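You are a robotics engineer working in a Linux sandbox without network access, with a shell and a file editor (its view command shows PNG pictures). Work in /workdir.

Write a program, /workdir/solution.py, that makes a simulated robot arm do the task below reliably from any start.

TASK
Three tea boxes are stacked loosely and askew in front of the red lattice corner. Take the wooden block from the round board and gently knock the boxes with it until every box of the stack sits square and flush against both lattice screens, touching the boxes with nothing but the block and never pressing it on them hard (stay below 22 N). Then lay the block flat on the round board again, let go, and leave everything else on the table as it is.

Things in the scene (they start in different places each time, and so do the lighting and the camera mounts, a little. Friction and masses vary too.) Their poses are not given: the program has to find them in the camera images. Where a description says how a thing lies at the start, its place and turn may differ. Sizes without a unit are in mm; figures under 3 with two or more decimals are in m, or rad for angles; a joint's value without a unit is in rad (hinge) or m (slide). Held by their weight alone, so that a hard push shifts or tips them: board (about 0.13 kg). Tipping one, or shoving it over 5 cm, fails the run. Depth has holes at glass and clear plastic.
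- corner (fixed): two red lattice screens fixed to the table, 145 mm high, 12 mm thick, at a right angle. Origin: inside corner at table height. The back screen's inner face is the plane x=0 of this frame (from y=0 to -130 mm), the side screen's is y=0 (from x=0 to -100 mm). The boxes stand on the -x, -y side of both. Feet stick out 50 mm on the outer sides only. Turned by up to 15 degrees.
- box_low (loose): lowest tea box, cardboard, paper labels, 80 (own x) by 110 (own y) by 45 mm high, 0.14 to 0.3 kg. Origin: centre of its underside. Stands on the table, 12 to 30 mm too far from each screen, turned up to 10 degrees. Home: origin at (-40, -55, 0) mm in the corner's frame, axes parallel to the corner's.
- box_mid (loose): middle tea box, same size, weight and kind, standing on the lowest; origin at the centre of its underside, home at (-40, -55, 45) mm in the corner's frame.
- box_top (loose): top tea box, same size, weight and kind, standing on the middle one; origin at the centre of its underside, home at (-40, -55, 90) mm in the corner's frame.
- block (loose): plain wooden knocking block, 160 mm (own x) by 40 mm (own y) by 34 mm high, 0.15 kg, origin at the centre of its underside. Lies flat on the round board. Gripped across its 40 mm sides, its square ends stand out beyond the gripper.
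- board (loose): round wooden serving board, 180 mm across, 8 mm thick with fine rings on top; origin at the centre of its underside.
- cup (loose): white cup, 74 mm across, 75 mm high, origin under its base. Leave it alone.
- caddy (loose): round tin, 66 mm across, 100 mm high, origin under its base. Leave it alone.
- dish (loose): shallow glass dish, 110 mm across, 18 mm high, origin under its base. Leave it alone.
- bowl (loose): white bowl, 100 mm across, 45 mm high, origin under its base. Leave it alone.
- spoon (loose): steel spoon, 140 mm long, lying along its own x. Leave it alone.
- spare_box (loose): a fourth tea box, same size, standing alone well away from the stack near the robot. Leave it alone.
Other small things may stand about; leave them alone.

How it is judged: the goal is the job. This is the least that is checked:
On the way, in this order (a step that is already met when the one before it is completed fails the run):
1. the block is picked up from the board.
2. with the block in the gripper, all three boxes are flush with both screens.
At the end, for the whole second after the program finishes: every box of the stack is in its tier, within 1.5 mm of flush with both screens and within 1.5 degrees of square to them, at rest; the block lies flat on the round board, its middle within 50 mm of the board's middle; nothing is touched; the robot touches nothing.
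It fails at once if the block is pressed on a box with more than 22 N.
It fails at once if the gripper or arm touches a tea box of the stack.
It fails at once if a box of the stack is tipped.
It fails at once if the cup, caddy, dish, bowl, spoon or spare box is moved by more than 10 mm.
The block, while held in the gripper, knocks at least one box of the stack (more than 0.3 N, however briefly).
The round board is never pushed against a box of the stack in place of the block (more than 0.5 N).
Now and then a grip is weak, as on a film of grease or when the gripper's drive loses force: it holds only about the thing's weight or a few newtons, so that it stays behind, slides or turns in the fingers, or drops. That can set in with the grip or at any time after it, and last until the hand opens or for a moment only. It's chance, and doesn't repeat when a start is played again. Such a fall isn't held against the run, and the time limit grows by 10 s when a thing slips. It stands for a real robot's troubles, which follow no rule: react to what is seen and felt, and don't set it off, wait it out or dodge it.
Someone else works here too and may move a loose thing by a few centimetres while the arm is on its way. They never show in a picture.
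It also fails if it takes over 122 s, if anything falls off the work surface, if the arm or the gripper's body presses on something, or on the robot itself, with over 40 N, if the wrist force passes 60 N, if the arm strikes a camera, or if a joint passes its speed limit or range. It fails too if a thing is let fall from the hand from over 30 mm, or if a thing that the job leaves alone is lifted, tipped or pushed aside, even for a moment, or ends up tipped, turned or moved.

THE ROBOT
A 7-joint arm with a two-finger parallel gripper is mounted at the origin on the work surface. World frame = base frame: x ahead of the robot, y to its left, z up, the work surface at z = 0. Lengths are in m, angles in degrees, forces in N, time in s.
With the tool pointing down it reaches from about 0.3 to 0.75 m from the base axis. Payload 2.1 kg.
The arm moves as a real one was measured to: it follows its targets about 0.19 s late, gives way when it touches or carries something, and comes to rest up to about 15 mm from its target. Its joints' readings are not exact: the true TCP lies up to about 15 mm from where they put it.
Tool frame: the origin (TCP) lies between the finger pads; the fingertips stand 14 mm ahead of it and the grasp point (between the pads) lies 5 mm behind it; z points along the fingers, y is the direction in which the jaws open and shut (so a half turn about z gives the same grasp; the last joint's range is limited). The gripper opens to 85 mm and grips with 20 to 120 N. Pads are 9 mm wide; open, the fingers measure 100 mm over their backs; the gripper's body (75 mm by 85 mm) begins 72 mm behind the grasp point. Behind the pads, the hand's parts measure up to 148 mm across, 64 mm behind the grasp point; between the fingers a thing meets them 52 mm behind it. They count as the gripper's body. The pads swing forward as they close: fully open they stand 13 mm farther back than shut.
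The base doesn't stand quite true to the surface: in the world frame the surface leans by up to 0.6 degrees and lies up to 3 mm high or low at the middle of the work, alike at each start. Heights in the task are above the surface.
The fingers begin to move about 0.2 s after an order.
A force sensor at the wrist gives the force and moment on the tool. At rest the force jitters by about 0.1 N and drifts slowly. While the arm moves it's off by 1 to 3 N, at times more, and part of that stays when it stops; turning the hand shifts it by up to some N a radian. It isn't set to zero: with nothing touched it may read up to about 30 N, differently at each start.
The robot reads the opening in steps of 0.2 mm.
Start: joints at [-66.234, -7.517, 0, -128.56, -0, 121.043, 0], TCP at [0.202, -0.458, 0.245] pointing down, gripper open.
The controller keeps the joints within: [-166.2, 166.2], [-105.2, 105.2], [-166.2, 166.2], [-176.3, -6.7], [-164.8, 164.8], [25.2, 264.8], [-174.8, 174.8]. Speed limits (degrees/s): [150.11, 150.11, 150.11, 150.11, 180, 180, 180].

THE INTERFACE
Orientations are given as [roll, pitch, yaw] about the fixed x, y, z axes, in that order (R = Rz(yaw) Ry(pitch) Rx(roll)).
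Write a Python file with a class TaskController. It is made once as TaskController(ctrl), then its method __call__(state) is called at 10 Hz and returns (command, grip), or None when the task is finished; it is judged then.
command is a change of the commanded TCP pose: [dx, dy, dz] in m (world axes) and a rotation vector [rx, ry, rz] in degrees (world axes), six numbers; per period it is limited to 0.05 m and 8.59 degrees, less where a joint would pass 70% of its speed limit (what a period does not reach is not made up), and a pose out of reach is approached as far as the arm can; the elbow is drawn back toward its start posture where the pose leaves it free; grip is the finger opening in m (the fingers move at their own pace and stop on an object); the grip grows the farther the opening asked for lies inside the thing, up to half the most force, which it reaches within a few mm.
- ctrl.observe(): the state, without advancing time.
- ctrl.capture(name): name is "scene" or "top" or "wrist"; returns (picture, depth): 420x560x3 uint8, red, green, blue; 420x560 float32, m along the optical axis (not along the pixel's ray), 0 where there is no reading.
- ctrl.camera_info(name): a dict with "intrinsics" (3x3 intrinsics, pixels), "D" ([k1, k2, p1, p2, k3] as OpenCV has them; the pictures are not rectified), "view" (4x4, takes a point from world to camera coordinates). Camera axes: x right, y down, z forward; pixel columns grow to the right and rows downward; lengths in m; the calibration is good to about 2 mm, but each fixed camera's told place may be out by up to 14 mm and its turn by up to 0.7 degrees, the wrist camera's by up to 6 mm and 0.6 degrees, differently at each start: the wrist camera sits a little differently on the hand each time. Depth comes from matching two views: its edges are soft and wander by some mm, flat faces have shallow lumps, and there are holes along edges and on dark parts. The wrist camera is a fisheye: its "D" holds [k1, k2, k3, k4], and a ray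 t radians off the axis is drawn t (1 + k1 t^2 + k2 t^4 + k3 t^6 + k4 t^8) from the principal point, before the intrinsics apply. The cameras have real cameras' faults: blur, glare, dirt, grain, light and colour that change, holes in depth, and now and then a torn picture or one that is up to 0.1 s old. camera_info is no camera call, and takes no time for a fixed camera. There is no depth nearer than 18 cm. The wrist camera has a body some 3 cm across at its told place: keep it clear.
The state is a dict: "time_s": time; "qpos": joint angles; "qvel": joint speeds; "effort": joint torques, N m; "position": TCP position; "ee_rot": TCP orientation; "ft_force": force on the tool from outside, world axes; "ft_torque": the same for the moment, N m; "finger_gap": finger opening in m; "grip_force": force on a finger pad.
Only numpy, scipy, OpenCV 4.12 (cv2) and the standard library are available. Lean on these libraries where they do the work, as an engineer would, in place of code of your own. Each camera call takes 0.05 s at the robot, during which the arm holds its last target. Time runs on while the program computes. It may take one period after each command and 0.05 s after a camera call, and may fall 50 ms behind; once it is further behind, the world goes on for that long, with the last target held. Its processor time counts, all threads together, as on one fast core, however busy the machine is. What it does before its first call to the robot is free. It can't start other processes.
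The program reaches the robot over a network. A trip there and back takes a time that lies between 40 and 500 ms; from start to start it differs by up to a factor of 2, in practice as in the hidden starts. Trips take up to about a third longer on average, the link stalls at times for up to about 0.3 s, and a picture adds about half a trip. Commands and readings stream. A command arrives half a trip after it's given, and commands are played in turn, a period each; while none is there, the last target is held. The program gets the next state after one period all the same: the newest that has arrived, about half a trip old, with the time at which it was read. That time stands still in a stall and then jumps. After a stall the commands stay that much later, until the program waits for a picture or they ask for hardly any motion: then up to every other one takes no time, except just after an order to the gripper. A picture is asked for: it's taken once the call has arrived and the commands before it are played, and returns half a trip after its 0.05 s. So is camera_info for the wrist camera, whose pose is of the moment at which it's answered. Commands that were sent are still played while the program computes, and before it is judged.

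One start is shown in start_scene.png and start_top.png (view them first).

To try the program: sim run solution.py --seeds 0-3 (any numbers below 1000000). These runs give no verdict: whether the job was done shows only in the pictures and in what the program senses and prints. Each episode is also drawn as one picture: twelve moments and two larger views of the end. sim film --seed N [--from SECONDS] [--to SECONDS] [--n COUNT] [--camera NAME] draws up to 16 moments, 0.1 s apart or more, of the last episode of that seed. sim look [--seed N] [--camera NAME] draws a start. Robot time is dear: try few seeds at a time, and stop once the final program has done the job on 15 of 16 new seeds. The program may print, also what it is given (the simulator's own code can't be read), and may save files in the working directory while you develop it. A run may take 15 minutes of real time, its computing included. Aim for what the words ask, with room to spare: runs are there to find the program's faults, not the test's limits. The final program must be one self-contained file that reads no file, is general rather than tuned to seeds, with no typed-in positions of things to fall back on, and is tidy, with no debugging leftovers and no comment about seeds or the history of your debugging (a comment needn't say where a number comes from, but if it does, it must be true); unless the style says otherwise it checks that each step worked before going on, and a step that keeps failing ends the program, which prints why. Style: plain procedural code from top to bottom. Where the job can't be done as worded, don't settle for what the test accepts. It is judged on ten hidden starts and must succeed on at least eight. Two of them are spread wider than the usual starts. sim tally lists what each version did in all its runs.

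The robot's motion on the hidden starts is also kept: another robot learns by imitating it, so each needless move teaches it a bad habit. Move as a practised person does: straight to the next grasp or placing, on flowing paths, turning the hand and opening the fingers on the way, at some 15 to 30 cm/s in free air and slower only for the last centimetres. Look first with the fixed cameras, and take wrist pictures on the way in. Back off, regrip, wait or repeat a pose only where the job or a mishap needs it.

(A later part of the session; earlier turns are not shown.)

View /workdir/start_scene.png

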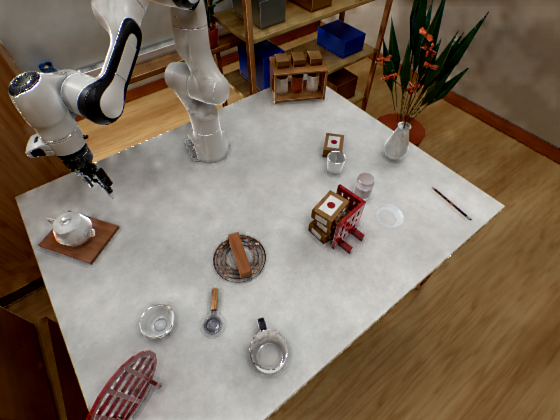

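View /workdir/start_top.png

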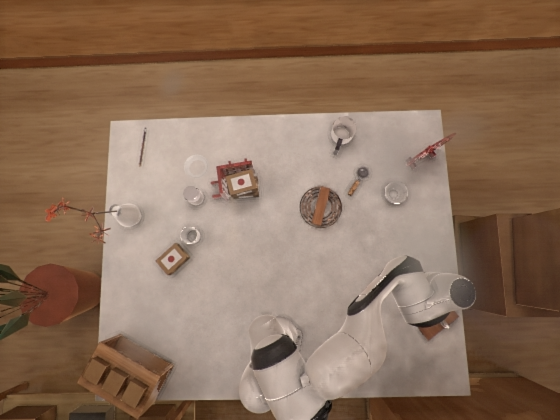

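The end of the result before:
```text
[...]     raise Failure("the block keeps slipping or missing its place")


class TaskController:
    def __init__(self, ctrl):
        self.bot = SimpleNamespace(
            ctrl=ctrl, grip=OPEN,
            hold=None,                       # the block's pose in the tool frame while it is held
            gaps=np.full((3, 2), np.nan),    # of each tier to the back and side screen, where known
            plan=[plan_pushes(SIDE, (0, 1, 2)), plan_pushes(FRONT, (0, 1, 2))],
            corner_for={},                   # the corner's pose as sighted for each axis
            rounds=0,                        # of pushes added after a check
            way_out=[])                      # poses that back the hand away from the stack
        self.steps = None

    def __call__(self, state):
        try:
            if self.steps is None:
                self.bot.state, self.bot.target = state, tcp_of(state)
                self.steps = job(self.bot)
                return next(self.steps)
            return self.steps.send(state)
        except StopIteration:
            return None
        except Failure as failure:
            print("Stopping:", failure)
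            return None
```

```bash
cd /workdir; wc -l solution.py; sed -n 1,330p solution.py
```

```bash
cd /workdir; sed -n 331,640p solution.py
```

```bash
cd /workdir; sed -n '641,$p' solution.py
```

```text
905 solution.py
"""Knock three stacked tea boxes square into the lattice corner with a wooden block.

The block is gripped at its middle and kept level. Its end is pressed on two tiers at a
time, first toward the side screen and then toward the back screen, and the wrist camera
checks every tier before the block goes back on its board.

The job is one generator, job(), that yields a command each period. Poses are 4x4
matrices in the robot's frame; lengths are in m, angles in rad, forces in N.
"""
from types import SimpleNamespace

import cv2
import numpy as np
from numpy.linalg import inv, norm
from scipy.ndimage import gaussian_filter1d, map_coordinates
from scipy.optimize import least_squares
from scipy.spatial.transform import Rotation

cv2.setNumThreads(1)

# The things.
BLOCK = np.array([0.160, 0.040, 0.034])
BOX = np.array([0.080, 0.110, 0.045])
TOP_LABEL = np.array([0.050, 0.075])
FRONT_LABEL = np.array([0.060, 0.027])
FRONT_LABEL_OUT = 0.0406        # from the middle of the box
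SCREEN_LENGTH = np.array([0.100, 0.130])
SCREEN_HEIGHT = 0.145
SCREEN_THICKNESS = 0.012
BOARD_RADIUS = 0.090
BOARD_HEIGHT = 0.008

# The arm.
PERIOD = 0.1
SPEED = 0.26                   # in free air
PRESS_SPEED = 0.045            # toward a contact
TURN_SPEED = np.radians(70)
STIFFNESS = 450.0              # N per m that the target leads the hand
DRAG = 0.006                   # lead that the joints' friction takes up
PLAY = 0.0045                  # by which the reading runs ahead of the loaded hand
SAG = 0.005                    # under the block's weight
TRIM_RANGE = np.array([0.012, 0.012, 0.012, 0.04, 0.04, 0.04])  # most that feedback adds to a target
OPEN, RELEASE, SHUT, EMPTY = 0.085, 0.070, 0.015, 0.025
DOWN = np.diag([1.0, -1.0, -1.0, 1.0])

# The job. A push is named by the corner's axis along which it goes.
FRONT, SIDE = 0, 1
LOW, HIGH = (0, 1), (1, 2)     # the tiers that the block's end covers in one push
NOSE_DOWN = {LOW: np.radians(-1.5), HIGH: np.radians(0.2)}  # so that the outer tier is sure to be pressed
SLANT = 0.33                   # sideways drift per m of a slanted push
TOE_IN = np.radians(2.0)       # turn of the block toward that side
GRASP_HEIGHT = 0.020           # of the TCP above the block's underside
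PUSH_FORCE, FIRM_FORCE = 11.0, 15.0
USUAL_GAP, WIDEST_GAP = 0.021, 0.044
FLUSH, FLUSH_AFTER_FIRM_PUSH, SQUARE = 0.0011, 0.0013, np.radians(1.0)
BLOCK_SEEN, BOARD_SEEN, CORNER_SEEN, LABEL_SEEN = 0.5, 0.25, 0.6, 0.6    # least scores of a sighting
LAST_PUSH_TIME = 85.0


class Failure(Exception):
    """A step keeps failing."""


class Slipped(Exception):
    """The block has shifted in the fingers or left them."""


# ---------------------------------------------------------------- poses

def pose(x=0.0, y=0.0, z=0.0, yaw=0.0):
    return shifted(np.eye(4), [x, y, z, 0.0, 0.0, yaw])


def shifted(T, change):
    """T moved by change[:3] and turned about its origin by change[3:], in the outer axes."""
    out = T.copy()
    out[:3, 3] += change[:3]
    out[:3, :3] = Rotation.from_rotvec(change[3:]).as_matrix() @ T[:3, :3]
    return out


def difference(A, B):
    """The change that takes B to A."""
    turn = Rotation.from_matrix(A[:3, :3] @ B[:3, :3].T).as_rotvec()
    return np.r_[A[:3, 3] - B[:3, 3], turn]


def apply(T, points):
    return np.asarray(points) @ T[:3, :3].T + T[:3, 3]


def yaw_of(T):
    return np.arctan2(T[1, 0], T[0, 0])


def tcp_of(state):
    T = np.eye(4)
    T[:3, :3] = Rotation.from_euler("xyz", state["ee_rot"], degrees=True).as_matrix()
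    T[:3, 3] = state["position"]
    return T


# ---------------------------------------------------------------- pictures

def make_camera(name, info):
    """A camera's lens, with the ray of every second pixel."""
    K, D = np.array(info["intrinsics"], float), np.array(info["D"], float)
    lens = cv2.fisheye if name == "wrist" else cv2
    pixels = np.mgrid[0:420:2, 0:560:2][::-1].reshape(2, -1).T.astype(np.float32)
    rays = lens.undistortPoints(pixels[:, None].copy(), K, D).reshape(210, 280, 2)
    rays = np.dstack([rays, np.ones((210, 280))])
    return SimpleNamespace(K=K, D=D, lens=lens, rays=rays, pose=inv(info["view"]), on_wrist=name == "wrist")


def make_view(camera, where, picture, depth):
    """A picture with the table's frame, heights above it and white-balanced colours."""
    depth = depth[::2, ::2]
    points = apply(where, camera.rays * depth[..., None])
    work = (depth > 0) & (np.hypot(points[..., 0] - 0.5, points[..., 1]) < 0.5)
    flat = work & (np.abs(points[..., 2]) < 0.035)
    if flat.sum() < 1500:
        return None
    sample = points[flat][::5]
    near = np.ones(len(sample), bool)
    for tolerance in (0.012, 0.007, 0.004, 0.004):
        plane = np.linalg.lstsq(np.c_[sample[near, :2], np.ones(near.sum())], sample[near, 2], rcond=None)[0]
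        near = np.abs(sample[:, :2] @ plane[:2] + plane[2] - sample[:, 2]) < tolerance
    table = shifted(pose(z=plane[2]), [0, 0, 0, plane[1], -plane[0], 0])
    points = apply(inv(table), points)
    points[depth == 0] = np.nan
    white = np.median(picture[::2, ::2][work & (np.abs(points[..., 2]) < 0.005)][::7], axis=0)
    r, g, b = cv2.split(picture.astype(np.float32) / np.maximum(white, 1).astype(np.float32))
    height = cv2.resize(points[..., 2].astype(np.float32), (560, 420), interpolation=cv2.INTER_NEAREST)
    return SimpleNamespace(camera=camera, pose=where, table=table, points=points, height=height,
                           red=r - 2 * g + b, brown=r - b, pale=b + 0.5 * g - 0.3 * r, light=(r + g + b) / 3)


def on_table(view, T):
    """T's place and turn on the table as this view sees it."""
    local = inv(view.table) @ T
    return view.table @ pose(local[0, 3], local[1, 3], 0.0, yaw_of(local))


def project(view, points):
    local = apply(inv(view.pose), points).reshape(-1, 1, 3)
    zero = np.zeros(3)
    return view.camera.lens.projectPoints(local, zero, zero, view.camera.K, view.camera.D)[0][:, 0]


def rectify(view, image, frame, half, cell):
    """The image as it falls on the frame's xy plane, in cells out to half on each side."""
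    n = int(half / cell)
    local = inv(view.pose) @ frame
    to_ray = np.c_[local[:3, :2] * cell, apply(local, [-n * cell, -n * cell, 0.0])]
    maps = view.camera.lens.initUndistortRectifyMap(
        view.camera.K, view.camera.D, inv(to_ray), np.eye(3), (2 * n + 1, 2 * n + 1), cv2.CV_32FC1)
    return cv2.remap(image.astype(np.float32), *maps, cv2.INTER_LINEAR)


def locate(view, evidence, shape, height, guess, reach, turns, cell):
    """Search the table round guess for a shape that lies at a height.

    shape.masks(x, y) gives masks of where the evidence should and should not be.
    Returns the pose on the table and a score from 0 to 1.
    """
    guess = on_table(view, guess)
    n = int(shape.radius / cell)
    plan = rectify(view, evidence, guess @ pose(z=height), reach + n * cell, cell)
    y, x = np.mgrid[-n:n + 1, -n:n + 1] * cell
    best = (-np.inf, None, None)
    for turn in turns:
        c, s = np.cos(turn), np.sin(turn)
        inside, outside = shape.masks(c * x + s * y, c * y - s * x)
        template = (inside / inside.sum() - outside / outside.sum()).astype(np.float32)
        scores = cv2.matchTemplate(plan, template, cv2.TM_CCORR)
        _, score, _, place = cv2.minMaxLoc(scores)
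        if score > best[0]:
            best = (score, (np.array(place) - len(scores) // 2) * cell, turn)
    return guess @ pose(*best[1], 0.0, best[2]), best[0]


def fit_edges(view, image, edges, T, free=(0, 1, 5), reaches=(6, 3, 2)):
    """Move T, along the free ones of its six axes, until the image falls off across its edges.

    edges holds a point, an outward and a lengthwise direction in each row.
    Returns the pose and, for each point, whether it sits on an edge.
    """
    free = list(free)
    points = edges[:, :3]
    for reach in reaches:
        def pixels_at(p):
            return project(view, apply(T, p))
        pixels = pixels_at(points)
        slopes = np.stack([pixels_at(points + 1e-4 * axis) - pixels for axis in np.eye(3)], axis=2) / 1e-4
        along = np.einsum("nij,nj->ni", slopes, edges[:, 6:9])
        along /= norm(along, axis=1, keepdims=True)
        across = along[:, ::-1] * [1, -1]
        across *= np.sign(np.einsum("ni,nij,nj->n", across, slopes, edges[:, 3:6]))[:, None]

        steps = np.arange(-reach - 2, reach + 2.01, 0.25)
        line = pixels[:, None] + across[:, None] * steps[:, None]
        profile = sum(map_coordinates(image, (line + k * along[:, None])[..., ::-1].T, order=1, mode="nearest").T
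                      for k in (-2, -1, 0, 1, 2)) / 5
        fall = -gaussian_filter1d(profile, 3.0, axis=1, order=1)[:, 8:-8] * 4
        offset, strength = steps[8:-8][fall.argmax(axis=1)], fall.max(axis=1)
        seen = (strength > max(0.012, 0.25 * np.median(strength))) & (np.abs(offset) < reach)
        if seen.sum() < 10:
            return T, np.zeros(len(edges), bool)

        normal = np.einsum("ni,nij->nj", across, slopes)
        jacobian = np.c_[normal, np.cross(points, normal)][:, free]
        prior = np.diag(np.array([30, 30, 30, 3, 3, 3])[free])
        A, b = np.r_[jacobian[seen], prior], np.r_[offset[seen], np.zeros(len(free))]
        change = np.zeros(6)
        change[free] = least_squares(lambda v: A @ v - b, np.zeros(len(free)), jac=lambda v: A.copy(),
                                     loss="soft_l1", f_scale=0.3, x_scale="jac", max_nfev=15).x
        T = T @ shifted(np.eye(4), change)
    return T, seen & (np.abs(jacobian @ change[free] - offset) < 0.8)


# ---------------------------------------------------------------- the things' shapes

def outline(corners, normal=(0, 0, 1), spacing=0.004):
    """Edge points of a path that runs anticlockwise about the normal: point, outward, along."""
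    rows = []
    for a, b in zip(np.array(corners[:-1], float), np.array(corners[1:], float)):
        length = norm(b - a)
        along = (b - a) / length
        for s in np.linspace(0.004, length - 0.004, max(2, int(length / spacing))):
            rows.append(np.r_[a + s * along, np.cross(along, normal), along])
    return np.array(rows)


def rectangle(size, frame):
    """Edge points of a rectangle about the origin of the frame's xy plane."""
    corners = np.array([(1, 1, 0), (-1, 1, 0), (-1, -1, 0), (1, -1, 0), (1, 1, 0)]) * [*size[:2], 0] / 2
    return outline(apply(frame, corners), frame[:3, 2])


def screen_ends(eye):
    """Edge points of the screens' upright ends, if the eye is far enough in front to see both clear of the stack."""
    x, y = -SCREEN_LENGTH
    if eye[0] > -0.2:
        return np.zeros((0, 9))
    back, side = (SCREEN_THICKNESS * (eye[1] < y), y), (x, SCREEN_THICKNESS)
    return np.r_[outline([(*back, 0.04), (*back, SCREEN_HEIGHT)], normal=(-1, 0, 0)),
                 outline([(*side, SCREEN_HEIGHT), (*side, 0.04)], normal=(0, -1, 0))]


def block_masks(x, y):
    beyond = np.maximum(np.abs(x) - BLOCK[0] / 2, np.abs(y) - BLOCK[1] / 2)
    return beyond < 0, (beyond > 0.002) & (beyond < 0.016)


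def corner_masks(x, y):
    beyond = np.maximum(x, y) - SCREEN_THICKNESS
    short = np.maximum(-SCREEN_LENGTH[0] - x, -SCREEN_LENGTH[1] - y)
    band = (beyond > -SCREEN_THICKNESS) & (beyond < 0.012) & (short < 0.012)
    inside = band & (beyond < 0) & (short < 0)
    return inside, band & ~inside


def board_masks(x, y):
    beyond = np.hypot(x, y) - BOARD_RADIUS
    return (beyond > -0.008) & (beyond < 0), (beyond > 0.003) & (beyond < 0.014)


def label_masks(x, y):
    beyond = np.maximum(np.abs(x) - TOP_LABEL[0] / 2, np.abs(y) - TOP_LABEL[1] / 2)
    return (beyond > 0) & (beyond < 0.012), (beyond < 0) & (beyond > -0.010)


BLOCK_SHAPE = SimpleNamespace(masks=block_masks, radius=0.105)
CORNER_SHAPE = SimpleNamespace(masks=corner_masks, radius=0.150)
BOARD_SHAPE = SimpleNamespace(masks=board_masks, radius=0.106)
LABEL_SHAPE = SimpleNamespace(masks=label_masks, radius=0.064)

BLOCK_EDGES = rectangle(BLOCK, pose(z=BLOCK[2]))
HELD_EDGES = BLOCK_EDGES[BLOCK_EDGES[:, 0] < -0.018]  # the end that the wrist camera has in full view
TOP_LABEL_EDGES = rectangle(TOP_LABEL, pose(z=BOX[2]))
FRONT_LABEL_EDGES = rectangle(FRONT_LABEL, shifted(pose(-FRONT_LABEL_OUT, 0, BOX[2] / 2, np.pi / 2),
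                                                   [0, 0, 0, 0, -np.pi / 2, 0]))
CORNER_EDGES = outline([(0, -SCREEN_LENGTH[1], SCREEN_HEIGHT),
                        (SCREEN_THICKNESS, -SCREEN_LENGTH[1], SCREEN_HEIGHT),
                        (SCREEN_THICKNESS, SCREEN_THICKNESS, SCREEN_HEIGHT),
                        (-SCREEN_LENGTH[0], SCREEN_THICKNESS, SCREEN_HEIGHT),
                        (-SCREEN_LENGTH[0], 0, SCREEN_HEIGHT)])


# ---------------------------------------------------------------- finding the things

def share(view, colour, full):
    """How strongly each pixel has a colour, from 0 to 1, whatever its brightness."""
    return np.clip(colour / (view.light + 0.1) / full, 0, 1)


def find_block(view, guess, reach, cell):
    """The block's pose and how sure it is."""
    wooden = share(view, view.brown, 0.25)
    evidence = (0.5 + 0.5 * wooden) * ((view.height > 0.018) & (view.height < 0.060))
    if view.camera.on_wrist:
        # Where depth is missing the colour decides; the dark hand hides things and counts neither way.
        evidence = np.where(np.isnan(view.height), np.maximum(wooden, 0.5 * (view.light < 0.5)), evidence)
    block, score = locate(view, evidence, BLOCK_SHAPE, BOARD_HEIGHT + BLOCK[2], guess, reach,
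                          np.radians(np.arange(-90, 90, 5)), cell)

    # It lies on the board, unless it was dropped: then it may be on the table or on the board's rim.
    x, y, z = apply(inv(block) @ view.table, view.points.reshape(-1, 3)).T
    top = (np.abs(x) < 0.065) & (np.abs(y) < 0.012) & (z > 0.02) & (z < 0.065)
    base, slope = BOARD_HEIGHT, 0.0
    if top.sum() > 80 and np.ptp(x[top]) > 0.09:
        slope, height = np.polyfit(x[top], z[top], 1)
        base, slope = height - BLOCK[2], slope if abs(slope) > 0.03 else 0.0
    block = block @ shifted(pose(z=base), [0, 0, 0, 0, -slope, 0])
    fitted, on_edge = fit_edges(view, view.brown, BLOCK_EDGES, block,
                                reaches=(6, 3, 2) if view.camera.on_wrist else (3, 2))
    return (fitted if on_edge.mean() > 0.5 else block), score


def find_board(view, guess, reach):
    evidence = np.maximum(np.clip((1 - view.light) / 0.4, 0, 1), share(view, view.brown, 0.25))
    return locate(view, evidence, BOARD_SHAPE, BOARD_HEIGHT, guess, reach, [0.0], 0.003)


def find_corner(view, guess, reach, turn, cell):
    """The corner's pose and the share of its outline that is seen there."""
    other = (view.height < 0.06) | (view.height > 0.18)
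    turns = np.radians(np.arange(-turn, turn + 1, 3))
    corner, _ = locate(view, share(view, view.red, 0.3) * ~other, CORNER_SHAPE, SCREEN_HEIGHT,
                       guess, reach, turns, cell)
```

```text
    if not view.camera.on_wrist:
        corner, on_edge = fit_edges(view, view.red, CORNER_EDGES, corner, reaches=(4, 3, 2))
        return corner, on_edge.mean()
    edges = np.r_[CORNER_EDGES, screen_ends((inv(corner) @ view.pose)[:3, 3])]
    corner, on_edge = fit_edges(view, view.red, edges, corner, (0, 1, 2, 5), reaches=(4, 3, 2))
    return corner, on_edge[:len(CORNER_EDGES)].mean()


def measure_box(view, corner, tier):
    """A box's gaps to the back and side screen and its turn, from its label; NaN if that isn't seen."""
    home = corner @ pose(-BOX[0] / 2, -BOX[1] / 2, tier * BOX[2])
    if tier == 2:
        height = (inv(view.table) @ home)[2, 3]
        box, _ = locate(view, share(view, view.brown, 0.3), LABEL_SHAPE, height + BOX[2],
                        home @ pose(-0.02, -0.02), 0.036, np.radians(np.arange(-18, 19, 3)), 0.002)
        edges, guesses = TOP_LABEL_EDGES, [box @ pose(z=height)]
    else:
        edges, guesses = FRONT_LABEL_EDGES, [home @ pose(-gap) for gap in np.arange(0.0, WIDEST_GAP, 0.007)]

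    lengthwise = np.abs(edges[:, 7]) > 0.5
    best, result = LABEL_SEEN, np.full(3, np.nan)
    for guess in guesses:
        box, on_edge = fit_edges(view, view.pale, edges, guess, reaches=(5, 3, 2))
        seen, off = min(on_edge[lengthwise].mean(), on_edge[~lengthwise].mean()), inv(home) @ box
        if seen > best and np.all(off[:2, 3] < 0.003):
            best, result = seen, np.array([-off[0, 3], -off[1, 3], yaw_of(off)])
        if best > 0.8:
            break
    return result


def measure_hold(view, tcp, hold, width):
    """How far the block has slid along itself and tilted in the fingers; NaN if it isn't seen there."""
    expected = tcp @ hold
    edges = HELD_EDGES.copy()
    edges[:, 1] *= width / BLOCK[1]
    block, _ = fit_edges(view, view.brown, edges, expected, (0, 1, 5), reaches=(14, 6))
    block, on_edge = fit_edges(view, view.brown, edges, block, (0, 1, 4, 5), reaches=(3, 2))
    moved = inv(expected) @ block
    end_seen = on_edge[edges[:, 3] < -0.5].mean() > 0.5
    if not end_seen or on_edge.mean() < 0.5:
        return np.nan, np.nan
    return apply(moved, [-BLOCK[0] / 2, 0, BLOCK[2]])[0] + BLOCK[0] / 2, np.arcsin(moved[2, 0])


def find_obstacles(view, corner, ignore):
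    """Points of other things, in the corner's frame, without those seen in line with the pose to ignore."""
    points = view.points[(view.points[..., 2] > 0.022) & (view.points[..., 2] < 0.20)]
    rays = apply(view.table, points) - view.pose[:3, 3]
    sight = ignore[:3, 3] - view.pose[:3, 3]
    in_line = norm(np.cross(rays, sight), axis=1) / norm(rays, axis=1) < 0.09
    points = apply(inv(corner) @ view.table, points)
    stack = (np.abs(points[:, 0] + 0.04) < 0.115) & (np.abs(points[:, 1] + 0.055) < 0.13)
    return points[~stack & ~in_line]


# ---------------------------------------------------------------- moving

def step(bot, target):
    """Command a pose for one period."""
    command = difference(target, bot.target)
    command /= max(1.0, norm(command[:3]) / 0.04, norm(command[3:]) / np.radians(8))
    bot.target = shifted(bot.target, command)
    bot.state = yield np.r_[command[:3], np.degrees(command[3:])], bot.grip
    if bot.hold is not None and bot.state["finger_gap"] < EMPTY:
        bot.hold = None
        raise Slipped("the block has left the fingers")


def wait(bot, periods):
    for _ in range(periods):
        yield from step(bot, bot.target)


def glide(bot, poses, last_speed=SPEED, settle=False):
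    """Move through the poses with the corners rounded off; the last leg has a speed of its own.

    With settle the hand eases to rest at the end, as a wrist picture needs.
    """
    start = bot.target
    lift = [0, 0, 0.0 if bot.hold is None else SAG, 0, 0, 0]
    knots = np.array([np.zeros(6)] + [difference(T, start) + lift for T in poses])
    legs = np.diff(knots, axis=0)
    speeds = np.r_[np.full(len(legs) - 1, SPEED), last_speed]
    times = np.r_[0, np.cumsum(np.maximum(norm(legs[:, :3], axis=1) / speeds,
                                          norm(legs[:, 3:], axis=1) / TURN_SPEED) + 1e-6)]
    clock = np.arange(-3 * PERIOD, times[-1] + (8 if settle else 4) * PERIOD, PERIOD)
    if settle:
        late = np.maximum(clock - (times[-1] - 0.1), 0.0)
        clock += 0.1 * (1 - np.exp(-late / 0.1)) - late
    window = np.array([1, 2, 3, 2, 1]) / 9
    for change in np.transpose([np.convolve(np.interp(clock, times, k), window, "valid") for k in knots.T]):
        yield from step(bot, shifted(start, change))
    yield from wait(bot, 1 if settle else 0)


def press(bot, axis, stroke, force, due=0.0, slant=np.zeros(3), tilt=np.zeros(3)):
    """Advance along the axis until something holds against the force, or to the end of the stroke.

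    The arm is a soft spring, so the force is bounded by how far the target leads the hand,
    however late the readings are. What holds the hand up before it has gone the way that is
    due is taken for friction and pressed more firmly. The hand drifts sideways by slant per
    m of its way; without a slant it yields sideways in contact, so that a box can square
    itself. It is turned by tilt per N to make up for its giving way.
    Returns how far the hand got and whether it was held up.
    """
    start = bot.target
    line = shifted(start, [0, 0, -SAG, 0, 0, 0])
    travel, forces = 0.0, []
    for _ in range(bot.lag):
        travel = min(travel + PRESS_SPEED * PERIOD, 0.02, stroke)
        yield from step(bot, shifted(start, np.r_[(axis + slant) * travel, 0, 0, 0]))
        forces.append(bot.state["ft_force"])
    rest = np.mean(forces[-2:], axis=0)

    trim, extra, idle, read_at = np.zeros(6), 0.0, 0, None
    reads, loads = [], []
    for _ in range(120):
        if bot.state["time_s"] != read_at:
            read_at = bot.state["time_s"]
            error = difference(tcp_of(bot.state), line)
            pressing = rest - bot.state["ft_force"]
            read, load = error[:3] @ axis, max(0.0, pressing @ axis)
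            reads.append(read)
            loads.append(load)
            play = PLAY * min(1.0, load / 5)
            still = len(reads) > 3 and read - reads[-4] < 0.0008
            if (still and min(loads[-2:]) > 0.75 * force) or load > FIRM_FORCE:
                return read - play, True
            if still and read - play < due and load > 0.5 * force:
                force = FIRM_FORCE

            strongest = read + force / STIFFNESS + DRAG + extra
            farthest = stroke + play + load / STIFFNESS + DRAG
            steady = still and load - loads[-4] < 0.6
            idle = idle + 1 if steady and travel > farthest - 0.002 else 0
            if idle > 2:
                break
            if steady and travel > strongest - 0.001:
                extra = min(extra + 0.001, 0.008)
            travel = min(travel + PRESS_SPEED * PERIOD, strongest, farthest)

            error[:3] -= (axis + slant) * read
            if load > 2.0 and not slant.any():
                error[:3] = 0.5 * error[:3] + 2.2 * (pressing - axis * load) / STIFFNESS
            trim = np.clip(trim - 0.08 * error, -TRIM_RANGE, TRIM_RANGE)
        drift = slant * min(travel, max(read, 0.0) + 0.025)
        yield from step(bot, shifted(start, np.r_[axis * travel + drift, tilt * load] + trim))
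    return read - play, False


def look(bot, name="wrist", shots=1):
    """A view from a camera; several shots are averaged against grain. The wrist camera moves with the hand."""
    camera = bot.cameras[name]
    for _ in range(3):
        pictures, depths = zip(*[bot.ctrl.capture(name) for _ in range(shots)])
        bot.state = bot.ctrl.observe()
        where = tcp_of(bot.state) @ bot.mount if camera.on_wrist else camera.pose
        view = make_view(camera, where, np.mean(pictures, axis=0, dtype=np.float32), depths[-1])
        if view is not None:
            return view
    raise Failure(f"the {name} camera doesn't show the table")


def raised(T, height):
    """T, moved straight up if it is lower than the height."""
    return shifted(T, [0, 0, max(0.0, height - T[2, 3]), 0, 0, 0])


def hand_over(T, height, yaw=0.0):
    return T @ pose(z=height, yaw=yaw) @ DOWN


# ---------------------------------------------------------------- the steps of the job

def survey(bot):
    """Find the block, its board, the corner and what stands about, with the fixed cameras."""
    middle = pose(0.5, 0.0)
    best_block = best_corner = 0.0
    for name in ("top", "scene", "top"):
        view = look(bot, name)
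        block, block_score = find_block(view, middle, 0.55, 0.006)
        corner, corner_score = find_corner(view, middle, 0.45, 27, 0.005)
        if block_score > best_block:
            best_block, bot.block = block_score, block
            bot.board, _ = find_board(view, block, 0.06)
        if corner_score > best_corner:
            best_corner, bot.corner = corner_score, corner
            bot.obstacles = find_obstacles(view, corner, block)
        if best_block > 0.55 and best_corner > 0.7:
            break
    if best_block < 0.3 or best_corner < 0.4:
        raise Failure("the fixed cameras don't show the block and the corner")
    # A fixed camera's idea of the table's height and lean is worse than the robot's own.
    bot.block, bot.board, bot.corner = (pose(T[0, 3], T[1, 3], 0.0, yaw_of(T))
                                        for T in (bot.block, bot.board, bot.corner))


def search_block(bot):
    """Rise and find the block after it has been lost."""
    way, bot.way_out = bot.way_out, []
    yield from glide(bot, way + [raised(way[-1] if way else bot.target, 0.22)], settle=True)
    bot.grip = OPEN
    block, score = find_block(look(bot), bot.target, 0.20, 0.004)
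    for name in ("scene", "top"):
        if score < BLOCK_SEEN:
            block, score = find_block(look(bot, name), pose(0.5, 0.0), 0.55, 0.006)
    if score < BLOCK_SEEN:
        raise Failure("the dropped block is nowhere to be seen")
    bot.block = block


def near_stack(bot, T):
    return norm((inv(bot.corner) @ T)[:2, 3] + BOX[:2] / 2) < 0.22


def grasp_frame(bot, block):
    """The block's frame, turned end for end if that suits the wrist, and where along it to grip."""
    easy = np.clip(yaw_of(bot.target), np.radians(-75), np.radians(-30))
    if np.cos(yaw_of(block) - easy) < 0:
        block = block @ pose(yaw=np.pi)
    stack = np.mgrid[-BOX[0] - 0.035:0.015:0.005, -BOX[1] - 0.035:0.015:0.005, 0:1].reshape(3, -1).T
    x, y, _ = apply(inv(block) @ bot.corner, stack).T
    for along in (0.0, 0.012, -0.012, 0.03, -0.03, 0.05, -0.05):
        if not np.any((np.abs(x - along) < 0.048) & (np.abs(y) < 0.082)):
            return block, along
    raise Failure("the block lies too near the stack to be gripped")


def pick_block(bot):
    """Come down on the block, with a wrist picture on the way, and grip it."""
    bot.grip = OPEN
    for attempt in range(5):
        block, along = grasp_frame(bot, bot.block)
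        crowded = near_stack(bot, block)
        # A little past the middle, so that the hand does not hide the block's far end.
        hover = hand_over(block @ pose(along + 0.018), 0.19 if crowded else 0.11)
        back = difference(bot.target, hover)
        arc = [shifted(hover, back * [0.25, 0.25, 0, 0.1, 0.1, 0.1] + [0, 0, 0.05, 0, 0, 0])]
        yield from glide(bot, arc * bool(norm(back[:2]) > 0.12) + [hover], settle=True)
        found, score = find_block(look(bot), block, 0.10, 0.003)
        if score < BLOCK_SEEN:
            if attempt:
                yield from search_block(bot)
            continue
        bot.block = found
        block, along = grasp_frame(bot, found)
        grasp, low, above = (hand_over(block @ pose(along), height) for height in
                             (GRASP_HEIGHT, GRASP_HEIGHT + 0.015, 0.15 if crowded else 0.062))
        change = difference(grasp, hover)
        if norm(change[:2]) > 0.07 or abs(change[5]) > 0.6:
            continue

        rest = bot.state["ft_force"][2]
        yield from glide(bot, [above, low, grasp], 0.07)
        if (yield from arrive(bot, grasp, rest)) and (yield from close_fingers(bot)):
            # The pads centre the block and square it, all but its pitch.
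            hold = inv(tcp_of(bot.state)) @ block
            pitch = np.arctan2(hold[2, 0], hold[0, 0])
            bot.hold = shifted(pose(hold[0, 3], 0, hold[2, 3]) @ DOWN, [0, 0, 0, 0, -pitch, 0])
            bot.hold_tilt = None
            bot.width = BLOCK[1] if bot.state["finger_gap"] > 0.035 else BLOCK[2]
            if bot.width < BLOCK[1]:
                print("The block has rolled onto its narrow side and will be laid down that way.")
            return
        print("The grasp missed; looking again.")
        bot.grip = OPEN
        yield from wait(bot, 4)
        yield from glide(bot, [above])
    raise Failure("the block could not be gripped")


def arrive(bot, grasp, rest):
    """Wait until the hand is at the grasp, nudging it there; False if it has come down on something."""
    for tick in range(bot.lag + 15):
        if bot.state["ft_force"][2] - rest > 5.0:
            return False
        error = difference(grasp, tcp_of(bot.state))
        if norm(error[:2]) < 0.010 and abs(error[2]) < 0.005:
            return True
        yield from step(bot, shifted(bot.target, 0.1 * error * (tick >= bot.lag)))
    return False


def close_fingers(bot):
    """Close the fingers; True if they stop on something as wide as the block."""
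    bot.grip = SHUT
    for _ in range(bot.lag + 12):
        before = bot.state
        yield from wait(bot, 1)
        gap = bot.state["finger_gap"]
        stopped = bot.state["time_s"] > before["time_s"] and abs(gap - before["finger_gap"]) < 0.001
        if gap < EMPTY:
            return False
        if gap < BLOCK[1] + 0.003 and (stopped or bot.state["grip_force"] > 30):
            return True
    return False


def hold_is_good(bot, view):
    """Whether the block sits in the fingers as it did. The first look after a grasp sets the standard."""
    slide, tilt = measure_hold(view, tcp_of(bot.state), bot.hold, bot.width)
    if bot.hold_tilt is None:
        good = abs(slide) < 0.014 and abs(tilt) < np.radians(9) and abs(bot.hold[0, 3] + slide) < 0.02
        if good:
            bot.hold, bot.hold_tilt = bot.hold @ pose(slide), tilt
        return good
    return abs(slide) < 0.005 and abs(tilt - bot.hold_tilt) < np.radians(6.5)
```

```text
def check_hold(bot, view):
    if not hold_is_good(bot, view) and not hold_is_good(bot, look(bot, shots=3)):
        raise Slipped("the block is out of place in the fingers")


def clear_of_things(bot, T):
    """The hand's pose T, raised as far as the block needs to pass over the things near it."""
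    place = (inv(bot.corner) @ T)[:2, 3]
    heights = np.sort(bot.obstacles[norm(bot.obstacles[:, :2] - place, axis=1) < 0.13, 2])
    return raised(T, bot.corner[2, 3] + heights[-3] + GRASP_HEIGHT + 0.03) if len(heights) > 3 else T


def viewpoint(bot, axis):
    """Where the hand passes on its way to a lane: above the side lane, or between the two lanes."""
    if axis == SIDE:
        return clear_of_things(bot, hand_over(bot.corner @ pose(-0.110, -0.260), 0.17, np.radians(-68)))
    return clear_of_things(bot, hand_over(bot.corner @ pose(-0.200, -0.200), 0.135, np.radians(-45)))


def inspect(bot, axis):
    """From the viewpoint for an axis: place the corner anew, check the grip and measure the boxes in sight."""
    for attempt in range(4):
        view = look(bot, shots=3 if attempt else 1)
        corner, seen = find_corner(view, bot.corner, 0.075, 9, 0.003)
        if seen > CORNER_SEEN:
            boxes = np.array([measure_box(view, corner, tier) if axis == FRONT or tier == 2 else np.full(3, np.nan)
                              for tier in range(3)])
            # While pushes are still to come, an overhang may hide a lower label.
            if attempt or np.isfinite(boxes[2] if bot.plan else boxes).all():
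                break
        elif attempt:
            yield from glide(bot, [shifted(bot.target, [-0.015, -0.015, 0.015, 0, 0, 0.1])], settle=True)
    else:
        raise Failure("the wrist camera doesn't show the corner")
    # The arm's and the camera's errors turn with the hand, so each lane keeps the sighting made for it.
    bot.corner = bot.corner_for[axis] = corner
    bot.obstacles = np.r_[bot.obstacles, find_obstacles(view, corner, tcp_of(bot.state))]
    check_hold(bot, view)
    return boxes


def slant_of(aside):
    """Boxes that touch the other screen are pushed at a slant toward it, which keeps them there."""
    return SLANT if aside < 0.005 else 0.0


def block_in_lane(axis, tiers, gap, aside, skew):
    """The block's pose in the corner's frame when its leading end is a gap short of the boxes' home.

    It is aimed at boxes that stand aside from the other screen by so much. With a skew it
    bears on an upright edge, and its tail is swung toward the open side of the stack.
    """
    handed = 1 if axis == FRONT else -1
    across = -BOX[1 - axis] / 2 - aside + slant_of(aside) * (0.008 - gap)
    yaw = axis * np.pi / 2 + handed * (skew + TOE_IN * bool(slant_of(aside)))
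    nose = pose(*np.roll([-BOX[axis] - gap, across], axis), tiers[1] * BOX[2] + 0.002, yaw)
    nose = nose @ shifted(np.eye(4), [0, 0, 0, 0, NOSE_DOWN[tiers], 0])
    return nose @ pose(-BLOCK[0] / 2, handed * np.sign(skew) * BLOCK[1] / 2, -BLOCK[2] / 2, axis * np.pi)


def free_lane(bot, axis, gap, aside):
    """The least skew at which the block's tail keeps clear of other things, and the gap to start from.

    Where there is little room the margins shrink, and in the end the gap too.
    """
    for margin, less in ((0.012, 0.0), (0.006, 0.004), (0.004, 0.010), (0.004, 0.018)):
        for skew in np.radians([0, 15, -12, 25, -20, 35]):
            hits = 0
            for along in (gap - less, gap / 2, 0.0):
                x, y, z = apply(inv(block_in_lane(axis, LOW, along, aside, skew)), bot.obstacles).T
                beside = np.maximum(np.abs(x) - BLOCK[0] / 2, np.abs(y) - BLOCK[1] / 2 - 0.004)
                hits += np.sum((beside < margin) & (z > -0.005))
            if hits < 5:
                return skew, gap - less
    raise Failure("there is no room for the block beside the stack")


def knock(bot, axis, pushes):
    """Push the boxes against one screen, two tiers at a time, and leave for the next picture."""
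    corner = bot.corner_for[axis]
    forward = corner[:3, axis]
    # The hand dips its nose under load, the more so when it pushes away from the robot's base.
    outward = forward[:2] @ corner[:2, 3] / norm(corner[:2, 3])
    tilt = np.cross(forward, corner[:3, 2]) * np.radians(0.08 + 0.11 * outward ** 2)

    def hand_at(tiers, gap):
        return corner @ block_in_lane(axis, tiers, gap, aside, skew) @ inv(bot.hold)

    last, short = None, 0.0    # the last push, and how far short of the boxes' home it was held up
    while pushes:
        tiers = pushes[0]
        widest = np.nan_to_num(bot.gaps[:, axis], nan=WIDEST_GAP + 0.005 * bot.rounds)
        gap = max(widest.max(), 0.008) + 0.015
        aside = np.nan_to_num(bot.gaps[list(tiers), 1 - axis], nan=USUAL_GAP).mean()
        slant = corner[:3, 1 - axis] * slant_of(aside)
        if last is None:
            skew, gap = free_lane(bot, axis, gap, aside)
        entry = clear_of_things(bot, hand_at(tiers, gap)) if last is None else hand_at(last, gap)
        yield from glide(bot, [entry, hand_at(tiers, gap)], 0.15)

        # Should the block slide back in the fingers, the hand must stop short of the top box.
        room = (0.043 if tiers == LOW else 0.052) - widest[2] - 0.02 * abs(skew) - 0.04 * bot.top_turn
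        for beyond in (min(room, 0.012), 0.022):
            bot.way_out = [hand_at(tiers, gap)]
            due = gap - (0.005 if last is None else short + 0.003)
            way, held = yield from press(bot, forward, gap + beyond - min(short, 0.0),
                                         FIRM_FORCE if bot.rounds else PUSH_FORCE, due, slant, tilt)
            if held:
                break
            gap += 0.028 - way
            yield from glide(bot, [hand_at(tiers, gap)], 0.15, settle=True)
            bot.way_out = []
            check_hold(bot, look(bot))
        else:
            raise Slipped("the block meets no resistance at the screen")
        short = gap - way
        bot.gaps[list(tiers), axis] = 0.0 if short < 0.010 else short
        last = pushes.pop(0)

    bot.plan.pop(0)
    out, bot.way_out = hand_at(last, max(short, 0.0) + 0.025), []
    yield from glide(bot, [out, clear_of_things(bot, out), viewpoint(bot, FRONT)], settle=True)


def plan_pushes(axis, tiers):
    """The pushes that reach the given tiers, from the bottom up."""
    return axis, [LOW] * (0 in tiers or 2 not in tiers) + [HIGH] * (2 in tiers)


def square_stack(bot):
    """Lift the block, knock the boxes home and go on until a picture shows every tier flush."""
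    axis = bot.plan[0][0] if bot.plan else FRONT
    goal = viewpoint(bot, axis)
    lift = shifted(bot.target, [0, 0, 0.05, 0, 0, 0])
    onward = raised(shifted(lift, 0.25 * difference(goal, lift)), 0.125)
    if near_stack(bot, lift):
        lift, onward = raised(lift, 0.20), raised(goal, 0.20)
    yield from glide(bot, [lift, clear_of_things(bot, onward), goal], settle=True)

    while True:
        boxes = yield from inspect(bot, axis)
        bot.gaps = np.where(np.isnan(boxes[:, :2]) & bool(bot.plan), bot.gaps, boxes[:, :2])
        bot.top_turn = np.nan_to_num(abs(boxes[2, 2]))
        if not bot.plan:
            off = ~(bot.gaps < (FLUSH_AFTER_FIRM_PUSH if bot.rounds else FLUSH))
            off[2, FRONT] |= bot.top_turn > SQUARE
            print("Gaps to the back and side screen, from the bottom up, in mm:", np.round(bot.gaps * 1000, 1).tolist())
            if not off.any():
                print("All three boxes are flush and square.")
                return
            bot.rounds += 1
            if bot.rounds > 3 or bot.state["time_s"] > LAST_PUSH_TIME:
                print("Giving up on the boxes: they could not be seen to sit flush. Putting the block back.")
                return
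            bot.plan = [plan_pushes(k, np.flatnonzero(off[:, k])) for k in (SIDE, FRONT) if off[:, k].any()]
            if bot.rounds == 3:
                raise Slipped("the block may sit askew in the fingers")
        yield from knock(bot, *bot.plan[0])
        axis = FRONT


def lay_down(bot, trusted):
    """Lay the block on the board and let go. If its hold isn't trusted, feel for the board from higher up."""
    yaw = np.clip(yaw_of(bot.target), np.radians(-120), np.radians(-30))

    def hand_at(height):
        return bot.board @ pose(z=BOARD_HEIGHT + height, yaw=yaw - yaw_of(bot.board)) @ inv(bot.hold)

    way, bot.way_out = bot.way_out, []
    leave = way[-1] if way else bot.target
    leave = clear_of_things(bot, raised(leave, 0.13 if trusted else 0.20 if near_stack(bot, leave) else 0.15))
    yield from glide(bot, way + [leave, clear_of_things(bot, hand_at(0.09))], settle=True)
    for _ in range(3):
        view = look(bot)
        board, score = find_board(view, bot.board, 0.10)
        if score > BOARD_SEEN:
            bot.board = board
            break
    else:
        raise Failure("the wrist camera doesn't show the board")

    trusted = trusted and hold_is_good(bot, view)
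    height = 0.014 if trusted else 0.05
    yield from glide(bot, [hand_at(height + 0.02), hand_at(height)], 0.12)
    way, held = yield from press(bot, -bot.board[:3, 2], height + 0.015, 4.0 if trusted else 7.0)
    if not held:
        print("The board wasn't felt, but the block is down at its level.")
    resting = tcp_of(bot.state)
    bot.block, bot.hold, bot.grip = resting @ bot.hold, None, RELEASE
    yield from step(bot, shifted(bot.target, [0, 0, resting[2, 3] - bot.target[2, 3], 0, 0, 0]))
    for _ in range(bot.lag + 15):
        if bot.state["finger_gap"] > BLOCK[1] + 0.004:
            return
        yield from wait(bot, 1)
    raise Failure("the fingers don't open")


def block_is_home(bot):
    """Lift the hand away and see that the block lies on the middle of the board."""
    yield from glide(bot, [shifted(bot.target, [0, 0, 0.10, 0, 0, 0])])
    for _ in range(2):
        view = look(bot)
        block, score = find_block(view, bot.block, 0.08, 0.003)
        board, board_score = find_board(view, bot.board, 0.05)
        if score > BLOCK_SEEN and board_score > BOARD_SEEN:
            bot.block, bot.board = block, board
            return norm((block - board)[:2, 3]) < 0.035
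    return False


def job(bot):
    asked = bot.state["time_s"]
    wrist = bot.ctrl.camera_info("wrist")
    trip = bot.ctrl.observe()["time_s"] - asked    # the reading is half a trip old, so this is about half a trip
    bot.lag = int(np.clip(round((2 * trip + 0.27) / PERIOD), 5, 9))    # periods until a command shows in the readings
    bot.mount = inv(tcp_of(bot.state)) @ inv(wrist["view"])
    bot.cameras = {name: make_camera(name, bot.ctrl.camera_info(name)) for name in ("top", "scene")}
    bot.cameras["wrist"] = make_camera("wrist", wrist)
    survey(bot)

    squared = False
    for _ in range(6):
        try:
            if bot.hold is not None:
                yield from lay_down(bot, trusted=False)
            yield from pick_block(bot)
            if not squared or near_stack(bot, bot.block):
                yield from square_stack(bot)
                squared = True
            yield from lay_down(bot, trusted=True)
            if (yield from block_is_home(bot)):
                print("The block is back on its board.")
                return
            print("The block isn't on the middle of the board; picking it up again.")
        except Slipped as slip:
            print(f"At {bot.state['time_s']:.1f} s {slip}; gripping it anew.")
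            if bot.hold is None:
                yield from search_block(bot)
    raise Failure("the block keeps slipping or missing its place")


class TaskController:
    def __init__(self, ctrl):
        self.bot = SimpleNamespace(
            ctrl=ctrl, grip=OPEN,
            hold=None,                       # the block's pose in the tool frame while it is held
            gaps=np.full((3, 2), np.nan),    # of each tier to the back and side screen, where known
            plan=[plan_pushes(SIDE, (0, 1, 2)), plan_pushes(FRONT, (0, 1, 2))],
            corner_for={},                   # the corner's pose as sighted for each axis
            rounds=0,                        # of pushes added after a check
            way_out=[])                      # poses that back the hand away from the stack
        self.steps = None

    def __call__(self, state):
        try:
            if self.steps is None:
                self.bot.state, self.bot.target = state, tcp_of(state)
                self.steps = job(self.bot)
                return next(self.steps)
            return self.steps.send(state)
        except StopIteration:
            return None
        except Failure as failure:
            print("Stopping:", failure)
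            return None
```

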